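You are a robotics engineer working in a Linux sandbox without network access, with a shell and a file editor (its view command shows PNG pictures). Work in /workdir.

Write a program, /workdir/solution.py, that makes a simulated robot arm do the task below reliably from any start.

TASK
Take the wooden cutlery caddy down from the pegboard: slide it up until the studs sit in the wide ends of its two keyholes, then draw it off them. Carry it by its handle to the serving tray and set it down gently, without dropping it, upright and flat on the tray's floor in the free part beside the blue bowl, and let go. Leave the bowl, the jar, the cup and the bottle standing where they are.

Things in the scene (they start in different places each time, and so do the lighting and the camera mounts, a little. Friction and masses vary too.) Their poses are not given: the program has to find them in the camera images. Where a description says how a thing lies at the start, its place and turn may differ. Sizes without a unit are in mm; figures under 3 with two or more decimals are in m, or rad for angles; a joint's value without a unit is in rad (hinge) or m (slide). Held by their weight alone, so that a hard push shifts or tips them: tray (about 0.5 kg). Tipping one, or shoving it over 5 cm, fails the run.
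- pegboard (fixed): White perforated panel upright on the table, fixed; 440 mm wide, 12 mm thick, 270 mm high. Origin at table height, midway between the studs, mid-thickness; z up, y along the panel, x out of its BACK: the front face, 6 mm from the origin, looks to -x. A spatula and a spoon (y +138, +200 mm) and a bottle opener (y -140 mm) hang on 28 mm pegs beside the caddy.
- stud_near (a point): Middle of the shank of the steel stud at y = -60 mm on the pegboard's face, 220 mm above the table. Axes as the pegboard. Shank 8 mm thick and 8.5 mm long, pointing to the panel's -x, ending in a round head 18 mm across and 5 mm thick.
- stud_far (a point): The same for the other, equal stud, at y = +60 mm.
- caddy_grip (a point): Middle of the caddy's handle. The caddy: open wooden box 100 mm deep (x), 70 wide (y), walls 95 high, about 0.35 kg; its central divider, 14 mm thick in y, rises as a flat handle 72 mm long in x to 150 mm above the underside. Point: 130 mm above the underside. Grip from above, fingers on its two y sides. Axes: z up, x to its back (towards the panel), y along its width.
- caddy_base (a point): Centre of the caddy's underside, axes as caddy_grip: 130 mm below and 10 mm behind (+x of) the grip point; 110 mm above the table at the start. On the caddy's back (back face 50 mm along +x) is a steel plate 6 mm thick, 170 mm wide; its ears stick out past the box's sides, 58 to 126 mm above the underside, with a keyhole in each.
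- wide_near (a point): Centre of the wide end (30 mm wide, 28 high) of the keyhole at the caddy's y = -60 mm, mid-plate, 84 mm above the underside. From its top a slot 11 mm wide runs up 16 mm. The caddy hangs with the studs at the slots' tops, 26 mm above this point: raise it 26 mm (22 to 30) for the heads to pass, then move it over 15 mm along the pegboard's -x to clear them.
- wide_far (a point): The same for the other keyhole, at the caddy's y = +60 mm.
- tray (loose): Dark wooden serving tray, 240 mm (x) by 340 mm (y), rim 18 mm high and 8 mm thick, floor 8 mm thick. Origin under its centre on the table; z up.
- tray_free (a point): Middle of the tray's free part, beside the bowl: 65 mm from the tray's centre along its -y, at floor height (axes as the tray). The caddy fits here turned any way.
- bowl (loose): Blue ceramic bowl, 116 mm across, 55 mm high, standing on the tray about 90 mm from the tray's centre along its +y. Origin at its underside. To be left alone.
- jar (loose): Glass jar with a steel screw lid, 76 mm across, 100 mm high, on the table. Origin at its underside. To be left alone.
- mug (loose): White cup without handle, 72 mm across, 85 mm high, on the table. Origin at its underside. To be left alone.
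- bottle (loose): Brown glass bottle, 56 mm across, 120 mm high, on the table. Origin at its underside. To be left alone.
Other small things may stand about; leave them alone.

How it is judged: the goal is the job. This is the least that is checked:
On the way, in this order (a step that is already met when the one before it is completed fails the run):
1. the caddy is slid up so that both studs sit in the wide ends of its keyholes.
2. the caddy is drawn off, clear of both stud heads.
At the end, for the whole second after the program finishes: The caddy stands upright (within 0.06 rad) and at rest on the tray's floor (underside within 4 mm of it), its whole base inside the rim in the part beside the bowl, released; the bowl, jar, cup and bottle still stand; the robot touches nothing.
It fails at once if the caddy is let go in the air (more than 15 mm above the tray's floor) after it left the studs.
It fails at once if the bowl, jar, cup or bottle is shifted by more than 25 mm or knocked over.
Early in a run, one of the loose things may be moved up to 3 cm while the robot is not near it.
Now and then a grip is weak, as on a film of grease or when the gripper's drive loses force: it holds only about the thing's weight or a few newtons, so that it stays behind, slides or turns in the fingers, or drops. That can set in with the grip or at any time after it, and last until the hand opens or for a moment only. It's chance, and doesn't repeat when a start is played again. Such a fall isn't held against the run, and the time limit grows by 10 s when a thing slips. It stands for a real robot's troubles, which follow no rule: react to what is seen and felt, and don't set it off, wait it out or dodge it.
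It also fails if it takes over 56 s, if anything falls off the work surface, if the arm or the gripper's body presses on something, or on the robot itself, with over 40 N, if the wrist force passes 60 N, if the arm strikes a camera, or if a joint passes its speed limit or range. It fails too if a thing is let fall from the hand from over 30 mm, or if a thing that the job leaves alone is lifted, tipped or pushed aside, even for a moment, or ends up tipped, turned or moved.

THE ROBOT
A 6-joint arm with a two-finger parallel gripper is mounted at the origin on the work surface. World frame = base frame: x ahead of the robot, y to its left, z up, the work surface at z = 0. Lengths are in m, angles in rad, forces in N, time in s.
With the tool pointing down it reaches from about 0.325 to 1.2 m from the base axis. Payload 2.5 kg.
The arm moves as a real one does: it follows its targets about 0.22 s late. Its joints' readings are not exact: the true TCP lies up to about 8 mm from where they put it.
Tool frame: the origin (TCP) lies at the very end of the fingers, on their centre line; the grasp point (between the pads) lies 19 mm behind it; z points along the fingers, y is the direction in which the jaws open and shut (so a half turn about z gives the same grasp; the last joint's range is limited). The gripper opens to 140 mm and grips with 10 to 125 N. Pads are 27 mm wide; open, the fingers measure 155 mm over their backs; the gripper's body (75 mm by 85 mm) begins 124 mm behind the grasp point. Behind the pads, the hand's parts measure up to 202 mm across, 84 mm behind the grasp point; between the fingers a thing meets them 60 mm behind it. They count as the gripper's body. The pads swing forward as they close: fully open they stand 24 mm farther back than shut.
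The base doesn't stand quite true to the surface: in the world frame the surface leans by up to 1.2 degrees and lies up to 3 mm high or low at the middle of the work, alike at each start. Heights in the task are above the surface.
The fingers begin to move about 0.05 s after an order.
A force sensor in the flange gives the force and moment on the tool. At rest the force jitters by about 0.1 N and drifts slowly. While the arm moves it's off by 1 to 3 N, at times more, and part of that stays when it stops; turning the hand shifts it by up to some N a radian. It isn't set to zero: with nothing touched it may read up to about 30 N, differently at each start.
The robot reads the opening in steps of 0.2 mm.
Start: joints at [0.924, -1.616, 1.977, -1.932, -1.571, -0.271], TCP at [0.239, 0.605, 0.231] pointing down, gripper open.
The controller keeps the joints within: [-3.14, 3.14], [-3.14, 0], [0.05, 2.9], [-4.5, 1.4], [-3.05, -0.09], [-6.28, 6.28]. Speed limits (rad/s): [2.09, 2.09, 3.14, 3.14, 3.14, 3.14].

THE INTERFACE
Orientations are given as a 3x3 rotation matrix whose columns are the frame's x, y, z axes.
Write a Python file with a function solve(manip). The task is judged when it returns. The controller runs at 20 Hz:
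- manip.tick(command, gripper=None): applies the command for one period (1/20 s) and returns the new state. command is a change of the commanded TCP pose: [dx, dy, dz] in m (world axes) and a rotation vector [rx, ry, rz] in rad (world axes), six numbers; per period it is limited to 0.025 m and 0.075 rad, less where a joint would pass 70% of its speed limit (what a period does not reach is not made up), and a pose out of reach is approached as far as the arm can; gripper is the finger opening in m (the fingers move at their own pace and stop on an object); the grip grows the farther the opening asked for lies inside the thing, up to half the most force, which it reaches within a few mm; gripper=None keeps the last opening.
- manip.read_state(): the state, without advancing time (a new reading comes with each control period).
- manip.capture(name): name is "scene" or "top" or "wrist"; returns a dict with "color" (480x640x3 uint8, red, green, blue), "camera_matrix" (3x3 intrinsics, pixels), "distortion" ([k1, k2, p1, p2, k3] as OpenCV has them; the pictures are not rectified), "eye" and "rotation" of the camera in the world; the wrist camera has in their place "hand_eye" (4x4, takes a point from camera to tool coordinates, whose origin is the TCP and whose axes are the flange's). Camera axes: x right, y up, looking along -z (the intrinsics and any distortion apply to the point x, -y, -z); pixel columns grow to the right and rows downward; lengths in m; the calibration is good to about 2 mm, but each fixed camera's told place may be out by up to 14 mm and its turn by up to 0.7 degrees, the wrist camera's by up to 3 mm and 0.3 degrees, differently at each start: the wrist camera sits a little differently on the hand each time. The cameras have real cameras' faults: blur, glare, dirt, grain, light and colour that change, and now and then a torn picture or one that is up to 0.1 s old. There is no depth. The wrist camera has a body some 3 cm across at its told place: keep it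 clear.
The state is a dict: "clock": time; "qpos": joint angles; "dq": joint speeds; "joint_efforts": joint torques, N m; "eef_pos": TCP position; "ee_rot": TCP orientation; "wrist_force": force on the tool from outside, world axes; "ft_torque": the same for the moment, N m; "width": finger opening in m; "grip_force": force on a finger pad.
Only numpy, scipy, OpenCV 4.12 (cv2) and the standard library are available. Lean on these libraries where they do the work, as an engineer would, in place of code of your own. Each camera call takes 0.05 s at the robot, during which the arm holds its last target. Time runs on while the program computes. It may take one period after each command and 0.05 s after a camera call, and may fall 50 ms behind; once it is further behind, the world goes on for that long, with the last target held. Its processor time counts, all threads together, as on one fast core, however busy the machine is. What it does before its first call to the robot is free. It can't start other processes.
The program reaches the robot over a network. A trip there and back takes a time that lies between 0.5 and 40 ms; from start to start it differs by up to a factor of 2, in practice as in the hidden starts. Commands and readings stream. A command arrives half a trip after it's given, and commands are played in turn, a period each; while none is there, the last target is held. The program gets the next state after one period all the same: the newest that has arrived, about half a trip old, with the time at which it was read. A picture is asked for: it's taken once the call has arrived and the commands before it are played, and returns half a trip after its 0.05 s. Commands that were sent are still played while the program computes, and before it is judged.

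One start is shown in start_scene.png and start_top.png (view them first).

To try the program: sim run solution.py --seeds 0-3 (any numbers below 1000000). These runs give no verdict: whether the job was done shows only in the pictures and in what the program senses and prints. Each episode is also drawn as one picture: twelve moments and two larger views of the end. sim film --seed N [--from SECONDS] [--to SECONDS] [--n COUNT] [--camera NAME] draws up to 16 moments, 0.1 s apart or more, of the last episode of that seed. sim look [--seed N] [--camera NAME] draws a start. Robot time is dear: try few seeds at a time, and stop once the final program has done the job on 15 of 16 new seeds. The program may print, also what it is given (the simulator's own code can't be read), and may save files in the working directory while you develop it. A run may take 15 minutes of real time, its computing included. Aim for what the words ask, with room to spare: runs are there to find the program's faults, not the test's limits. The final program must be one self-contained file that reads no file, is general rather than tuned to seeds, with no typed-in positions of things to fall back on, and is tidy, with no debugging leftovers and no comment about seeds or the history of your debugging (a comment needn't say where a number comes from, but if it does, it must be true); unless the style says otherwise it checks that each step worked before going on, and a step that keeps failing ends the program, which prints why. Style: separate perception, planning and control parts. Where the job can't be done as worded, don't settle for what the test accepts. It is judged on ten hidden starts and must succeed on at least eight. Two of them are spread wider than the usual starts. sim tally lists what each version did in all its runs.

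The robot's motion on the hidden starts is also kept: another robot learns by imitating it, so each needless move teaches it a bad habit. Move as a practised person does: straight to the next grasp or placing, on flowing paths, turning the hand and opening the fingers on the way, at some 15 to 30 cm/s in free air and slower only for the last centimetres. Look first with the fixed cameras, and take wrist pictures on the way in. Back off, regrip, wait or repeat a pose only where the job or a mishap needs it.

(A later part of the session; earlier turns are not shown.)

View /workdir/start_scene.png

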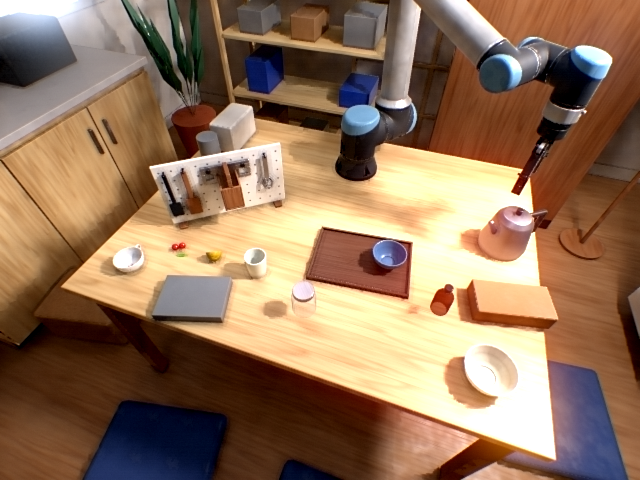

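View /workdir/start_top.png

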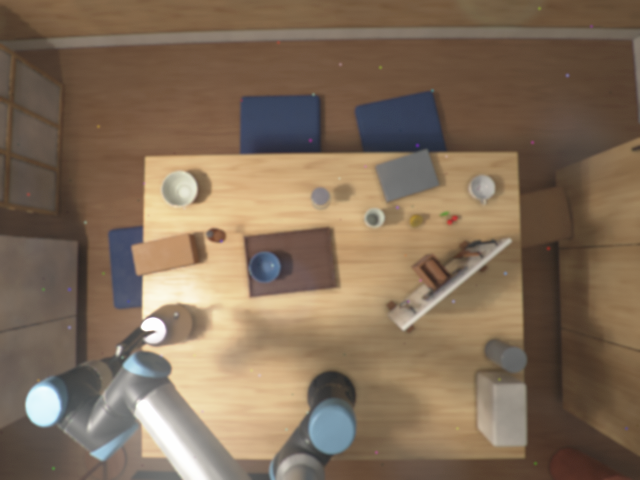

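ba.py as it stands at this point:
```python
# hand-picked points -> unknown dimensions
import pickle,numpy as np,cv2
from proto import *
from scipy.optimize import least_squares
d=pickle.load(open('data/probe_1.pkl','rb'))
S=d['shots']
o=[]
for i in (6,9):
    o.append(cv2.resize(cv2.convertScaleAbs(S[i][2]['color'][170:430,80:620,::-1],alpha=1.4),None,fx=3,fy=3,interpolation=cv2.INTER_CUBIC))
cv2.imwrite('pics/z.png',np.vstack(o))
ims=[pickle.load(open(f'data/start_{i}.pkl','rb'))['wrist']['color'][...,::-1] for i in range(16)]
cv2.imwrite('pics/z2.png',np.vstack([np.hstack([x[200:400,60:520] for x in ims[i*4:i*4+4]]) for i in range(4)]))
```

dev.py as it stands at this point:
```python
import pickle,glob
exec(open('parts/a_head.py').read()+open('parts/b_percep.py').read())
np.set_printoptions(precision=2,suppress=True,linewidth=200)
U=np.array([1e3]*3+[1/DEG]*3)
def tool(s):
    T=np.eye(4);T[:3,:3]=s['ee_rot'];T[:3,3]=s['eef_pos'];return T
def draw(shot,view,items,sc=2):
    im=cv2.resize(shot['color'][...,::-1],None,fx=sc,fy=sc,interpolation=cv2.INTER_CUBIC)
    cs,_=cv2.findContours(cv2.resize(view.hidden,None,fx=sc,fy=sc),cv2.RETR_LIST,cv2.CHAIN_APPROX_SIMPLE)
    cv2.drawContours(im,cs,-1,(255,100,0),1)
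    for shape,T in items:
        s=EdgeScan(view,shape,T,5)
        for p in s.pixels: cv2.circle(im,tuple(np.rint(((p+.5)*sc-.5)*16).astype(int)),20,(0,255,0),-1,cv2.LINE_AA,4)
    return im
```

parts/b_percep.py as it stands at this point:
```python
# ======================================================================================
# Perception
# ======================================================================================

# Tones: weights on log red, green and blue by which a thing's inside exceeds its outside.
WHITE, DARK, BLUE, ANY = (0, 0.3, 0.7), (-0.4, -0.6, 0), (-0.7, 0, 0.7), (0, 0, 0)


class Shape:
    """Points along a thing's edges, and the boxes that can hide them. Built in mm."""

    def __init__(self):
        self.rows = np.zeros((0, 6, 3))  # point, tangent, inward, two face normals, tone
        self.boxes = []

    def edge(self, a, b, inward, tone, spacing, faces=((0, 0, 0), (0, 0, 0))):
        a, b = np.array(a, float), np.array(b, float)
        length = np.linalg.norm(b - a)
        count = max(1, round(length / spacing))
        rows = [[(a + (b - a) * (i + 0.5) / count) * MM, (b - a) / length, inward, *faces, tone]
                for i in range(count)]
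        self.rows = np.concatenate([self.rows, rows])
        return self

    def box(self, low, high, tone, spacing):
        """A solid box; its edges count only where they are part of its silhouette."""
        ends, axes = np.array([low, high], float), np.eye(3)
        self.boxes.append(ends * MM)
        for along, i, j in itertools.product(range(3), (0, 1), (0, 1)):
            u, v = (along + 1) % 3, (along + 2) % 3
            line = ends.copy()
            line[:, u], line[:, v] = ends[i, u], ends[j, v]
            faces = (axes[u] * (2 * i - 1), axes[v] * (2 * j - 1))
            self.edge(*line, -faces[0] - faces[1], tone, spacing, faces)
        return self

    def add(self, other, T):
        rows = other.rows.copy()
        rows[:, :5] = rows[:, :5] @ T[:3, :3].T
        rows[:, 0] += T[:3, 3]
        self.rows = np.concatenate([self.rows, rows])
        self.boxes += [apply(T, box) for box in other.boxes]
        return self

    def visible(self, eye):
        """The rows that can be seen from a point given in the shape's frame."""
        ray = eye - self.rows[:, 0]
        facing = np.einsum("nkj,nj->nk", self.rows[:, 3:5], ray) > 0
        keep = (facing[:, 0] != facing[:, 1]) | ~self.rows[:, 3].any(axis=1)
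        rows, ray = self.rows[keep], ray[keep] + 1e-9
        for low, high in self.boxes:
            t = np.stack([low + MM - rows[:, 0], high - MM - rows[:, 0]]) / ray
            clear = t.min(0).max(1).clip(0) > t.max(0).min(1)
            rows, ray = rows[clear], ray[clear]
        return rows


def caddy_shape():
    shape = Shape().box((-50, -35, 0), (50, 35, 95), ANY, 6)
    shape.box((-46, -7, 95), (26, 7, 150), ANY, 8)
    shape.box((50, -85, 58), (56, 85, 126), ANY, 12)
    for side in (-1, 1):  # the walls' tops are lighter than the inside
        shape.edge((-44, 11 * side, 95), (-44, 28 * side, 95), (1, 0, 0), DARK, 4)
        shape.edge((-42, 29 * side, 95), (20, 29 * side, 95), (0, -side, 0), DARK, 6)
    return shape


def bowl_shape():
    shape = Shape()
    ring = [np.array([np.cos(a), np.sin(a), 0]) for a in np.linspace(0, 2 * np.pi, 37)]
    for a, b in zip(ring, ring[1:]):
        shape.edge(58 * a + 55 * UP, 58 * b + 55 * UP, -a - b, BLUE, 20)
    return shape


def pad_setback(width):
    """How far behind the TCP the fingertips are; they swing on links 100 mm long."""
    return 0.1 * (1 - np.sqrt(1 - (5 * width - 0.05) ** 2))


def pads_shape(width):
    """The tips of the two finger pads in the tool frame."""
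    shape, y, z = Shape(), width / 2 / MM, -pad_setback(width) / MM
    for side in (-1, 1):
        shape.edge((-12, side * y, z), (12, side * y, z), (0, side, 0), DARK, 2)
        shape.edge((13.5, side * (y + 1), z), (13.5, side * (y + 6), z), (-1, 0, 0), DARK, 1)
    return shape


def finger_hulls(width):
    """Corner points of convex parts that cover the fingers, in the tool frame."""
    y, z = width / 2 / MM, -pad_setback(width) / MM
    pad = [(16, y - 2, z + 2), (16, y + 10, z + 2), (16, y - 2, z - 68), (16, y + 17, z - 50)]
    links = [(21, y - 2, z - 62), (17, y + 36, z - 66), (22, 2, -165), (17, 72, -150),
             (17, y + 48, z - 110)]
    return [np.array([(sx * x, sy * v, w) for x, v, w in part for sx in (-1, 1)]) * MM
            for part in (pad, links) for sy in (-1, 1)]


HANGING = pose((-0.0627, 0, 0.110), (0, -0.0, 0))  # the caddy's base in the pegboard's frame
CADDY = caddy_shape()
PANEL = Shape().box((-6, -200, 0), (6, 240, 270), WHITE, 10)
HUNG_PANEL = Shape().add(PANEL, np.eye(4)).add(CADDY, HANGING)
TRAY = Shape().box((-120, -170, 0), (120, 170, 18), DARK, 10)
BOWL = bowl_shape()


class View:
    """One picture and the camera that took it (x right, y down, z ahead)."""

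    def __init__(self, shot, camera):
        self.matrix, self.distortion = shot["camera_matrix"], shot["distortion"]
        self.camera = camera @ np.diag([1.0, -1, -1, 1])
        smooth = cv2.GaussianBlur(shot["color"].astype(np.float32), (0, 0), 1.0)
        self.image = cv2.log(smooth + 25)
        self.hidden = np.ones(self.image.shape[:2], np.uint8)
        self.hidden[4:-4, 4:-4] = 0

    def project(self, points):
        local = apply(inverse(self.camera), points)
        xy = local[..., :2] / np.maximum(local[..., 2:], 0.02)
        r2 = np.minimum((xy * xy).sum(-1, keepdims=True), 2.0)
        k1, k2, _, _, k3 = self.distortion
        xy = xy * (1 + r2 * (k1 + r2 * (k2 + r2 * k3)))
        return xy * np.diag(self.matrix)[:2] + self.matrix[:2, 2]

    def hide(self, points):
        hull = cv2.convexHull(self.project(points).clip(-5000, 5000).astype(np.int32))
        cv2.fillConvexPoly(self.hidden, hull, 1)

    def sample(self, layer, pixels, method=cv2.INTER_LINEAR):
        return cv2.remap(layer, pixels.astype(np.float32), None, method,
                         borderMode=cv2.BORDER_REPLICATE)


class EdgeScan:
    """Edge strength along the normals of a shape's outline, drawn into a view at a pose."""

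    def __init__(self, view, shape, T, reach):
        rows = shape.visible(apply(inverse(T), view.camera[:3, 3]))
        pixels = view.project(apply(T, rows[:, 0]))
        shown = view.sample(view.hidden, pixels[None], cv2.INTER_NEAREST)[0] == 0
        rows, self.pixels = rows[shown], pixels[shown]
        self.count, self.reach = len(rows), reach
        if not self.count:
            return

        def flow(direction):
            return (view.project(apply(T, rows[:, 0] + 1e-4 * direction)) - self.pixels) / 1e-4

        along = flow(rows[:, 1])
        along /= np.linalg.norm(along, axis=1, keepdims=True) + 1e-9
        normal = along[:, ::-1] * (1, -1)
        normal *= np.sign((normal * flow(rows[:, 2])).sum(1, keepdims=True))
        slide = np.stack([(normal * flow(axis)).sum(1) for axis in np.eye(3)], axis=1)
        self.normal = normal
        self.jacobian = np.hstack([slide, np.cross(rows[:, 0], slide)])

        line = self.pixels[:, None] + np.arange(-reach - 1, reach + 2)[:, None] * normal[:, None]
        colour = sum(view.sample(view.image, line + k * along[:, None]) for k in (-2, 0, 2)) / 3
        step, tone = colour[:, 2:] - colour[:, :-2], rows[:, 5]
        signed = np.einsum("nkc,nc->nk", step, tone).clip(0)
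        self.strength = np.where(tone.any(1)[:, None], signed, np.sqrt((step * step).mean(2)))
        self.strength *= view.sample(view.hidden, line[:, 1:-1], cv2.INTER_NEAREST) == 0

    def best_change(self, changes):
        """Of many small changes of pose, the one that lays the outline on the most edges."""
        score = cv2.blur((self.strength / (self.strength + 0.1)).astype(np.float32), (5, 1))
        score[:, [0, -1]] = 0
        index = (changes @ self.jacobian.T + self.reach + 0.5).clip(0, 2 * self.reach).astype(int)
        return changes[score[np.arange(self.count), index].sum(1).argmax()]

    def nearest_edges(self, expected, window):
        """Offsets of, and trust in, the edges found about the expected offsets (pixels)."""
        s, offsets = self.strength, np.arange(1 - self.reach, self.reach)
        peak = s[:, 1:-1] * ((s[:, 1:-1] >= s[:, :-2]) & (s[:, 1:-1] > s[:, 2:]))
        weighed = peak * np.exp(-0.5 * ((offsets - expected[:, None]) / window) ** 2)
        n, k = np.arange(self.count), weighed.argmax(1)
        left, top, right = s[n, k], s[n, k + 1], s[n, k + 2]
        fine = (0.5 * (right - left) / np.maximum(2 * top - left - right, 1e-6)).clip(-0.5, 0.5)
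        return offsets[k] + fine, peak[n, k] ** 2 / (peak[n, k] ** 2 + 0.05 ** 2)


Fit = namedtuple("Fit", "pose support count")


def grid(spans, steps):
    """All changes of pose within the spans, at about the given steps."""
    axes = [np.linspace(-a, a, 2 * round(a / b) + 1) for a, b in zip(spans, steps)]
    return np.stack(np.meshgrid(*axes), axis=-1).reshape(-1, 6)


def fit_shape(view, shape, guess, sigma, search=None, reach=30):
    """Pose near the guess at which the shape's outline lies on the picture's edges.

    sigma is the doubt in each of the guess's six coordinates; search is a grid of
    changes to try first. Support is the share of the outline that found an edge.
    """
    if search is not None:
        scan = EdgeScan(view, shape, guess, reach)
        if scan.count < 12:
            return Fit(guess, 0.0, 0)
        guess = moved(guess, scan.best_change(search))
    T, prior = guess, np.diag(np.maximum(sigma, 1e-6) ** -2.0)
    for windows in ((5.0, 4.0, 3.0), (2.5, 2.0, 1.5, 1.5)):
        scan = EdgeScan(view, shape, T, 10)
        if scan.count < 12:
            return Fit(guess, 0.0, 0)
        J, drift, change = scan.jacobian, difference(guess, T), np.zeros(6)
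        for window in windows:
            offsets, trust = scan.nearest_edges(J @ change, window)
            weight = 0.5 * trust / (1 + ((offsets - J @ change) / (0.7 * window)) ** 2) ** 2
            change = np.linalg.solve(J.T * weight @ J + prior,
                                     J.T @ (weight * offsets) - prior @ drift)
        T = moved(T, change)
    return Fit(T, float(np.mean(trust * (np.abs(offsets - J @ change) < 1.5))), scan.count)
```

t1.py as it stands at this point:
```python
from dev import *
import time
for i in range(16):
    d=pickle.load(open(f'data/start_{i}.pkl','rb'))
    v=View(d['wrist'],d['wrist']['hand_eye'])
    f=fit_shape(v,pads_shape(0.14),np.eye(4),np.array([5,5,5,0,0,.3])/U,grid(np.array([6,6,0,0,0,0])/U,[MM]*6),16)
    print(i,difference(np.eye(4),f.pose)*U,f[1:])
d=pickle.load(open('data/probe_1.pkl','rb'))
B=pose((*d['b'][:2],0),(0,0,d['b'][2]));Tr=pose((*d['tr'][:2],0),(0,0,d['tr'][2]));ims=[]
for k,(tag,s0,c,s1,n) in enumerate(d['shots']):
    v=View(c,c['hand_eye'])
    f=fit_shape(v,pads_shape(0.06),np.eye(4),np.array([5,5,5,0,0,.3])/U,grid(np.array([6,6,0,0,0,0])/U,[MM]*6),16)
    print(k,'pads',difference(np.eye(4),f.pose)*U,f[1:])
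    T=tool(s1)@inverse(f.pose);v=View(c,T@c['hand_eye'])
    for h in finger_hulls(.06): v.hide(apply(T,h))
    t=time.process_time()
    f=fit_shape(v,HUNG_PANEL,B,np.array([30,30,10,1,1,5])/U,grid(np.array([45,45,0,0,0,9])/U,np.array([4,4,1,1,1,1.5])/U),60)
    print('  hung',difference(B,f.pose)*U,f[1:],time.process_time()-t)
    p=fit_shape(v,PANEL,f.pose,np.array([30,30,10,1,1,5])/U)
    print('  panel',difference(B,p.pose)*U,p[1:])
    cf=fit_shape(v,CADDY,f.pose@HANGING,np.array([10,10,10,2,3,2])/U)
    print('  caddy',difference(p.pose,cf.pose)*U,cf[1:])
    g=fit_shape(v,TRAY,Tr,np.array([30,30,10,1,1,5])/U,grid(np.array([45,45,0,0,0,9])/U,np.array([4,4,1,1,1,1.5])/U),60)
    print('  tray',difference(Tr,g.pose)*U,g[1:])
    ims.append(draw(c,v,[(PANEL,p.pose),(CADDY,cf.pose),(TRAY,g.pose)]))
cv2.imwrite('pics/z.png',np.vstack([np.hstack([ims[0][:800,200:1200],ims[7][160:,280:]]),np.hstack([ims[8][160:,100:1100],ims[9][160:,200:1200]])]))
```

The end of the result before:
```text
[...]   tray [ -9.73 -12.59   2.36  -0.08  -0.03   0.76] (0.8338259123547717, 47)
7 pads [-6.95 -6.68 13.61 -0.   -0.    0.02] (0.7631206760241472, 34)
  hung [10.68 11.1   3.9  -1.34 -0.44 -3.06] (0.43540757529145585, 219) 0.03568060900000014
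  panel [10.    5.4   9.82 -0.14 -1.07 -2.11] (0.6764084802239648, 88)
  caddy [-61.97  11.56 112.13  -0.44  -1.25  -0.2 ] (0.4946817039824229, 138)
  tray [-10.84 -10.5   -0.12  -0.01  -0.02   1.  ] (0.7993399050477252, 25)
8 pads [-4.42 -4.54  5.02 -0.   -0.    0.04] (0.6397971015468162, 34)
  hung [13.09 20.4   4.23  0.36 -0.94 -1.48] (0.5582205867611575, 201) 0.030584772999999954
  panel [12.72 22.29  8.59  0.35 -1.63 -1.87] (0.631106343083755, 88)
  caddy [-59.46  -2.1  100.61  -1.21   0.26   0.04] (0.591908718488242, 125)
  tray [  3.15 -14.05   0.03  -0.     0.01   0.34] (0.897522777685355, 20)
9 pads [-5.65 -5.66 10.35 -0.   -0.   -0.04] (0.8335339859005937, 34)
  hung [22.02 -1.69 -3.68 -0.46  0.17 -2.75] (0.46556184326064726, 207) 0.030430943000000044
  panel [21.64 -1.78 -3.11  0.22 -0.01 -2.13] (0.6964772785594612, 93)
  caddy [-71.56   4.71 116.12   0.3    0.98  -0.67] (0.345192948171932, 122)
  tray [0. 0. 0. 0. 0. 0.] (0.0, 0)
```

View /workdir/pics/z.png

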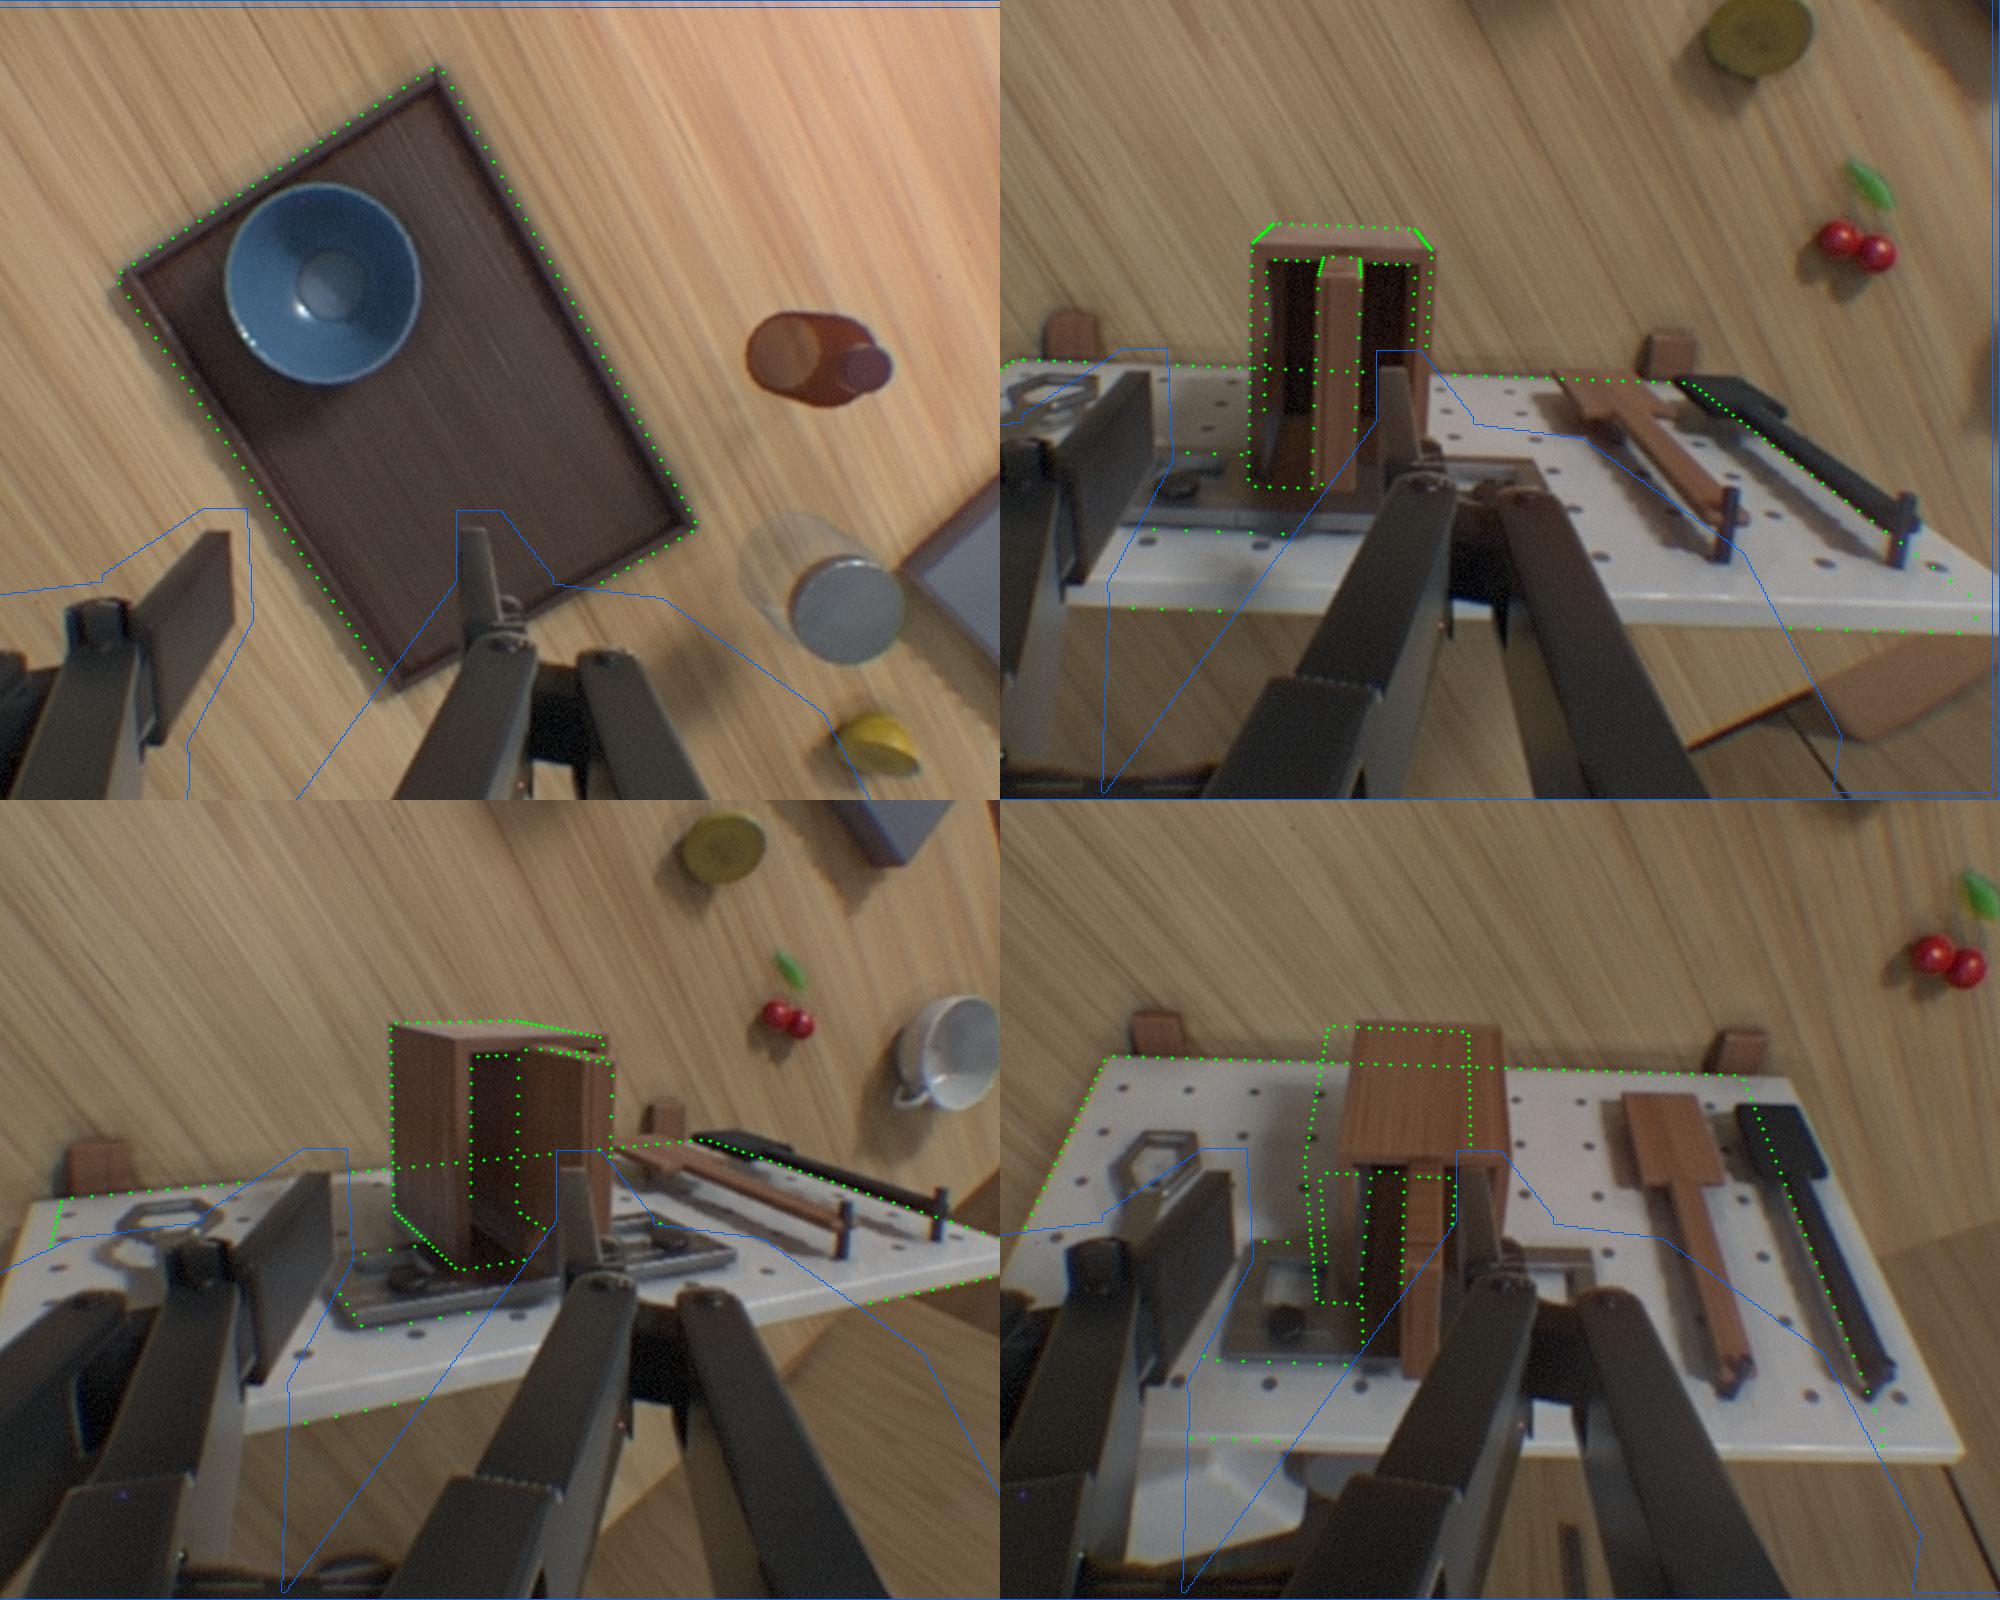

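```bash
cd /workdir; cat > ba.py <<'E'
from dev import *
from scipy.optimize import least_squares
d=pickle.load(open('data/probe_1.pkl','rb'));S=d['shots']
B0=pose((*d['b'][:2],0),(0,0,d['b'][2]))
def px(x,y): return np.array([(x+.5)/3-.5+80,((y%780)+.5)/3-.5+170])
obs={6:[('bl',288,312),('trf',1482,612),('trb',1478,645),((-50,-35,0),619,155),((-50,35,0),792,159),((-50,-35,95),597,199),((-50,35,95),810,205),((50,-85,58),465,428),((56,-85,126),420,521),('stud',510,477),((50,85,58),930,443)],
9:[('bl',222,896),('br',1241,927),('trf',1506,1487),((-50,-35,0),596,842),((-50,35,0),812,848),((-50,-35,95),568,1040),((-50,35,95),828,1047),((50,-85,58),430,1171),((50,85,58),946,1184),('stud',490,1297),((56,-85,126),392,1346)]}
V={k:View(S[k][2],tool(S[k][3])@S[k][2]['hand_eye']) for k in obs}
def res(x):
    r=[]
    y0,y1,z0,z1,cx,cz,pit=x[12:]
    for n,k in enumerate(obs):
        B=moved(B0,x[6*n:6*n+6]/U);C=B@pose(np.array([cx,0,cz])*MM,(0,pit*DEG,0))
        for p,u,v in obs[k]:
            if isinstance(p,str): P=apply(B,np.array({'bl':(-6,y0,z0),'br':(-6,y1,z0),'trf':(-6,y1,z1),'trb':(6,y1,z1),'stud':(-18,-60,220)}[p])*MM)
            else: P=apply(C,np.array(p)*MM)
            r+=list(V[k].project(P)-px(u,v))
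    r+=list((x[:6]-x[6:12])/[2,2,2,.2,.2,.2]*.5)+[(z1-270)]
    return np.array(r)
s=least_squares(res,np.r_[np.zeros(12),-200,240,0,270,-62,110,0]);print(s.x,s.fun,np.sqrt(np.diag(np.linalg.inv(s.jac.T@s.jac)))*.5,sep='\n')
E
python3 ba.py
```

```text
[  13.83   13.28    6.41    0.22   -1.56   -2.14   12.54   12.39    9.46    0.25   -1.21   -2.52 -205.6   239.5     7.58  268.87  -60.53  107.82   -0.05]
[-0.19  0.2   0.31  0.02 -0.49  1.09  0.14 -2.06  0.47 -1.23 -0.38 -1.67 -0.79 -1.04  0.93  1.34  2.3   2.02  0.31 -0.89 -2.88  1.9   0.2  -1.16 -0.26  1.19  0.26  0.41 -0.83 -1.88 -0.84 -1.1  -0.94
 -1.36 -0.7  -0.66  2.89  0.63 -2.85  1.67 -0.47 -0.87  3.63  3.38  0.32  0.22 -0.76 -0.07 -0.88  0.96 -1.13]
[1.17 0.59 1.06 0.17 0.25 0.11 1.3  0.45 0.71 0.12 0.27 0.12 1.22 0.78 1.57 0.42 0.81 0.77 0.31]
```

```bash
cd /workdir; python3 - <<'E'
import re
s=open('parts/b_percep.py').read()
s=s.replace('''        smooth = cv2.GaussianBlur(shot["color"].astype(np.float32), (0, 0), 1.0)
        self.image = cv2.log(smooth + 25)
''','''        self.image = cv2.GaussianBlur(shot["color"].astype(np.float32), (0, 0), 1.0)
''')
s=s.replace('''        step, tone = colour[:, 2:] - colour[:, :-2], rows[:, 5]
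''','''        level = cv2.blur(colour, (15, 1))[:, 1:-1] + 25
        step, tone = (colour[:, 2:] - colour[:, :-2]) / level, rows[:, 5]
''')
s=s.replace("WHITE, DARK, BLUE, ANY = (0, 0.3, 0.7)","WHITE, DARK, BLUE, ANY = (0, 0.5, 0.5)").replace("weights on log red","weights on red")
open('parts/b_percep.py','w').write(s)
E
cat > ba2.py <<'E'
from dev import *
from scipy.optimize import least_squares
d=pickle.load(open('data/probe_1.pkl','rb'));S=d['shots']
B0=pose((*d['b'][:2],0),(0,0,d['b'][2]))
K=[6,7,8,9]
V={}
for k in K:
    T=tool(S[k][3]);V[k]=View(S[k][2],T@S[k][2]['hand_eye'])
    for h in finger_hulls(.06): V[k].hide(apply(T,h))
names='y0 y1 z0 cx cy cz roll pitch yaw hx0 hx1 hy px0 px1 pz0 pz1 wall front'.split()
g0=np.array([-205,236,8,-61,0,109,0,0,0,-46,26,7,50,56,58,126,6,-50.])
def shapes(g):
    y0,y1,z0,cx,cy,cz,ro,pi,ya,hx0,hx1,hy,px0,px1,pz0,pz1,w,fr=g
    c=Shape().box((fr,-35,0),(50,35,95),ANY,7.1).box((hx0,-hy,95),(hx1,hy,150),ANY,6.1).box((px0,-85,pz0),(px1,85,pz1),ANY,6.1)
    for s in(-1,1):
        c.edge((fr+w,11*s,95),(fr+w,28*s,95),(1,0,0),DARK,4);c.edge((-42,(35-w)*s,95),(20,(35-w)*s,95),(0,-s,0),DARK,6)
    p=Shape().box((-6,y0,z0),(6,y1,270),WHITE,11.7)
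    return Shape().add(p,np.eye(4)).add(c,pose(np.array([cx,cy,cz])*MM,np.array([ro,pi,ya])*DEG))
x=np.r_[g0,np.tile([13,13,8,.2,-1.4,-2.3],4)];n=len(g0)
for it in range(8):
    sh=shapes(x[:n]);J=[];r=[];W=[]
    dP=[]
    for j in range(n):
        g=x[:n].copy();g[j]+=1e-4;dP.append((shapes(g).rows[:,0]-sh.rows[:,0])/1e-4)
    dP=np.stack(dP,1)
    for m,k in enumerate(K):
        B=moved(B0,x[n+6*m:n+6*m+6]/U);sc=EdgeScan(V[k],sh,B,10)
        allp=V[k].project(apply(B,sh.rows[:,0]));idx=[np.argmin(np.abs(allp-p).sum(1)) for p in sc.pixels]
        win=max(5-it*.6,2);off,tr=sc.nearest_edges(np.zeros(sc.count),win)
        Jr=np.zeros((sc.count,len(x)));Jr[:,:n]=np.einsum('ngk,nk->ng',dP[idx],sc.jacobian[:,:3]);Jr[:,n+6*m:n+6*m+6]=sc.jacobian/U
        J.append(Jr);r.append(off);W.append(tr/(1+(off/(.7*win))**2)**2)
    J=np.vstack(J);r=np.concatenate(r);W=np.concatenate(W)
    P=np.diag(np.r_[np.full(n,.1),np.zeros(24)]);H=J.T*W@J+P
    x+=np.linalg.solve(H,J.T@(W*r)-P@np.r_[x[:n]-g0,np.zeros(24)])
    print(it,np.median(np.abs(r)),W.mean())
print({a:(round(b,2).item(),round(c,2).item()) for a,b,c in zip(names,x,np.sqrt(np.diag(np.linalg.inv(H))))});print(x[n:].reshape(4,6))
ims=[draw(S[k][2],V[k],[(sh,moved(B0,x[n+6*m:n+6*m+6]/U))],3)[500:1280,330:1330] for m,k in enumerate(K)]
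cv2.imwrite('pics/z.png',np.vstack([np.hstack(ims[:2]),np.hstack(ims[2:])]))
E
python3 ba2.py; python3 t1.py | head -16 | cut -c1-60;python3 ba2.py >/dev/null
```

View /workdir/pics/z.png

```text
0 1.175035683888678 0.5912807876729731
1 0.43725786871945405 0.6910836100906993
2 0.29777571878821 0.7139295211935143
3 0.2642334792810472 0.7114830902515603
4 0.24814961081541864 0.690360457158671
5 0.24108460179689029 0.6686727650407102
6 0.2277395136770643 0.6704664790487703
7 0.21561142729452476 0.6803315778225707
{'y0': (-205.82, 1.92), 'y1': (236.5, 1.95), 'z0': (10.89, 1.26), 'cx': (-61.46, 0.66), 'cy': (0.32, 1.86), 'cz': (108.72, 0.72), 'roll': (-0.24, 0.17), 'pitch': (-0.71, 0.23), 'yaw': (-0.25, 0.14), 'hx0': (-42.03, 0.72), 'hx1': (29.77, 0.77), 'hy': (7.4, 0.09), 'px0': (48.83, 0.65), 'px1': (57.76, 0.7), 'pz0': (59.21, 1.0), 'pz1': (125.54, 0.8), 'wall': (5.75, 0.17), 'front': (-45.3, 0.6)}
[[11.04 13.95  8.18  0.36 -1.31 -1.95]
 [11.42 13.21  7.32  0.27 -1.3  -1.93]
 [12.95 13.62  7.69  0.21 -1.59 -2.04]
 [ 9.48 13.86  9.09  0.43 -1.08 -1.92]]
0 [-2.18  0.95 -3.61  0.    0.   -0.16] (0.8578978298703772,
1 [-1.46 -2.01 -2.67  0.   -0.   -0.14] (0.9697850735862419,
2 [-2.59  0.73 -1.24 -0.   -0.    0.07] (0.9761681739398586,
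3 [-0.4   0.05 -3.45  0.   -0.   -0.12] (0.9766345351126802,
4 [-0.11  0.13  0.24  0.   -0.   -0.2 ] (0.9753114571553316,
5 [ 1.89  0.84 -0.96 -0.   -0.    0.05] (0.9781421259433692,
6 [-0.64  1.14 -4.43  0.   -0.    0.03] (0.9513420483640376,
7 [-0.94 -0.4  -2.96  0.   -0.   -0.08] (0.9056284651637072,
8 [-1.1  -0.42 -3.   -0.    0.    0.19] (0.7933137674556139,
9 [-0.24  1.38 -2.71  0.   -0.   -0.  ] (0.9709635446610297,
10 [-2.17 -1.94 -0.52  0.   -0.   -0.16] (0.9622130603239962
11 [-2.91  1.35 -0.74 -0.   -0.    0.02] (0.9796269362378188
12 [ 0.61 -0.43 -4.47  0.   -0.   -0.05] (0.9671601382029804
13 [-0.27  1.82 -3.21  0.   -0.    0.01] (0.9802908493358605
14 [-1.56  0.63 -2.53  0.   -0.   -0.08] (0.9775006800546803
15 [-0.19 -2.77 -4.04  0.   -0.   -0.02] (0.9785957207187707
```

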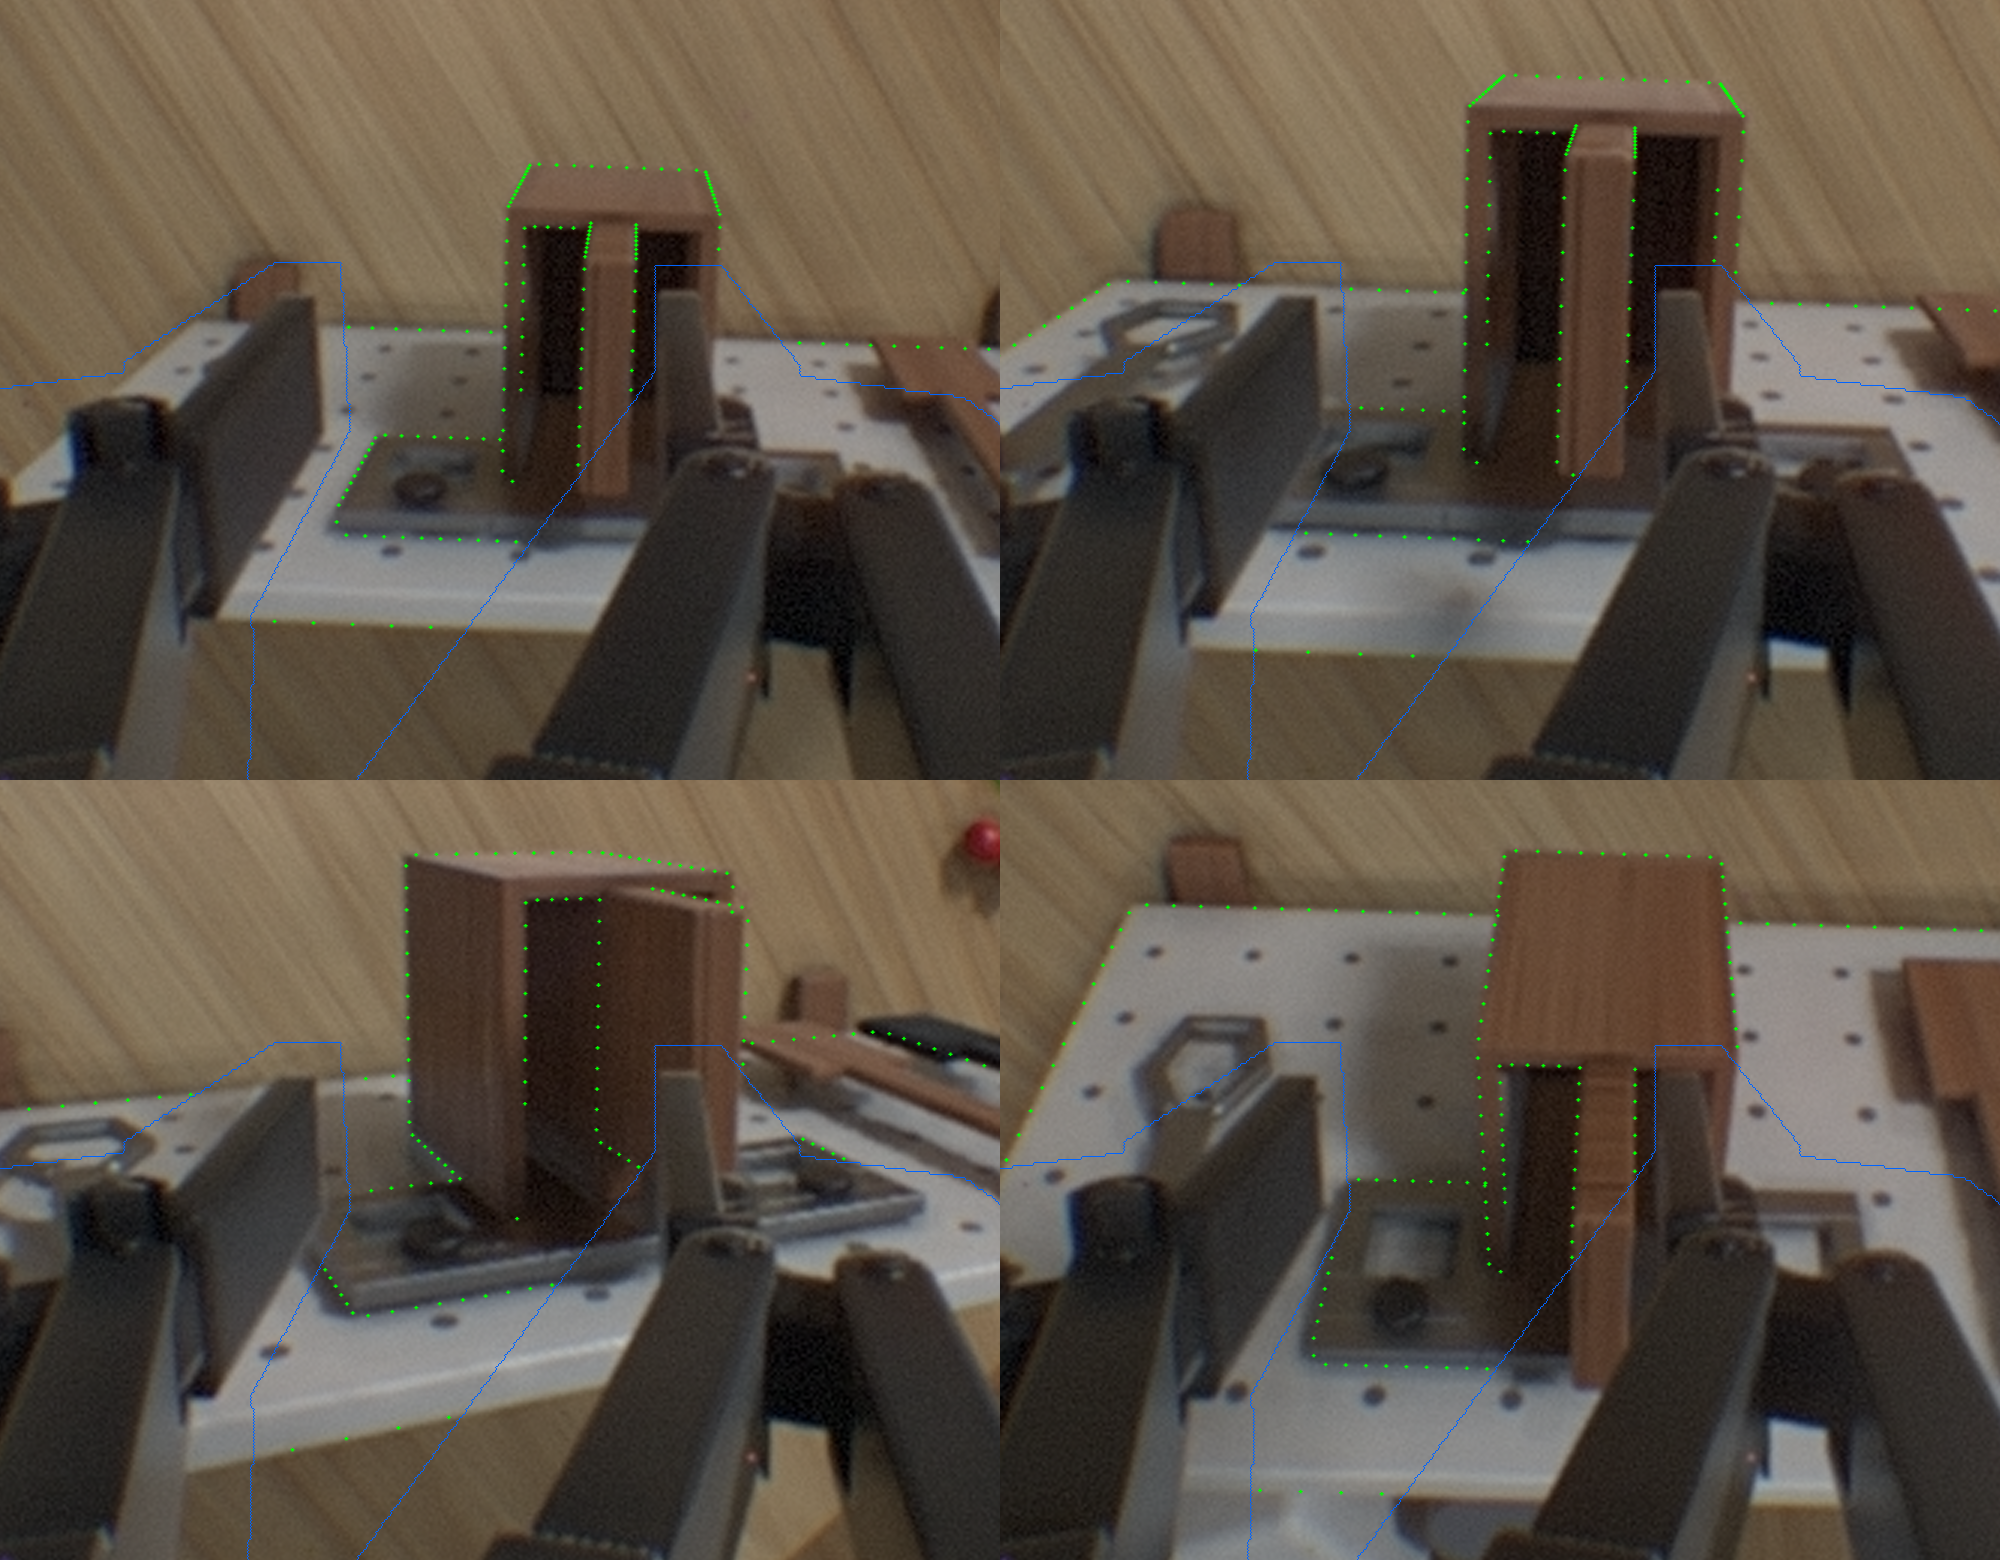

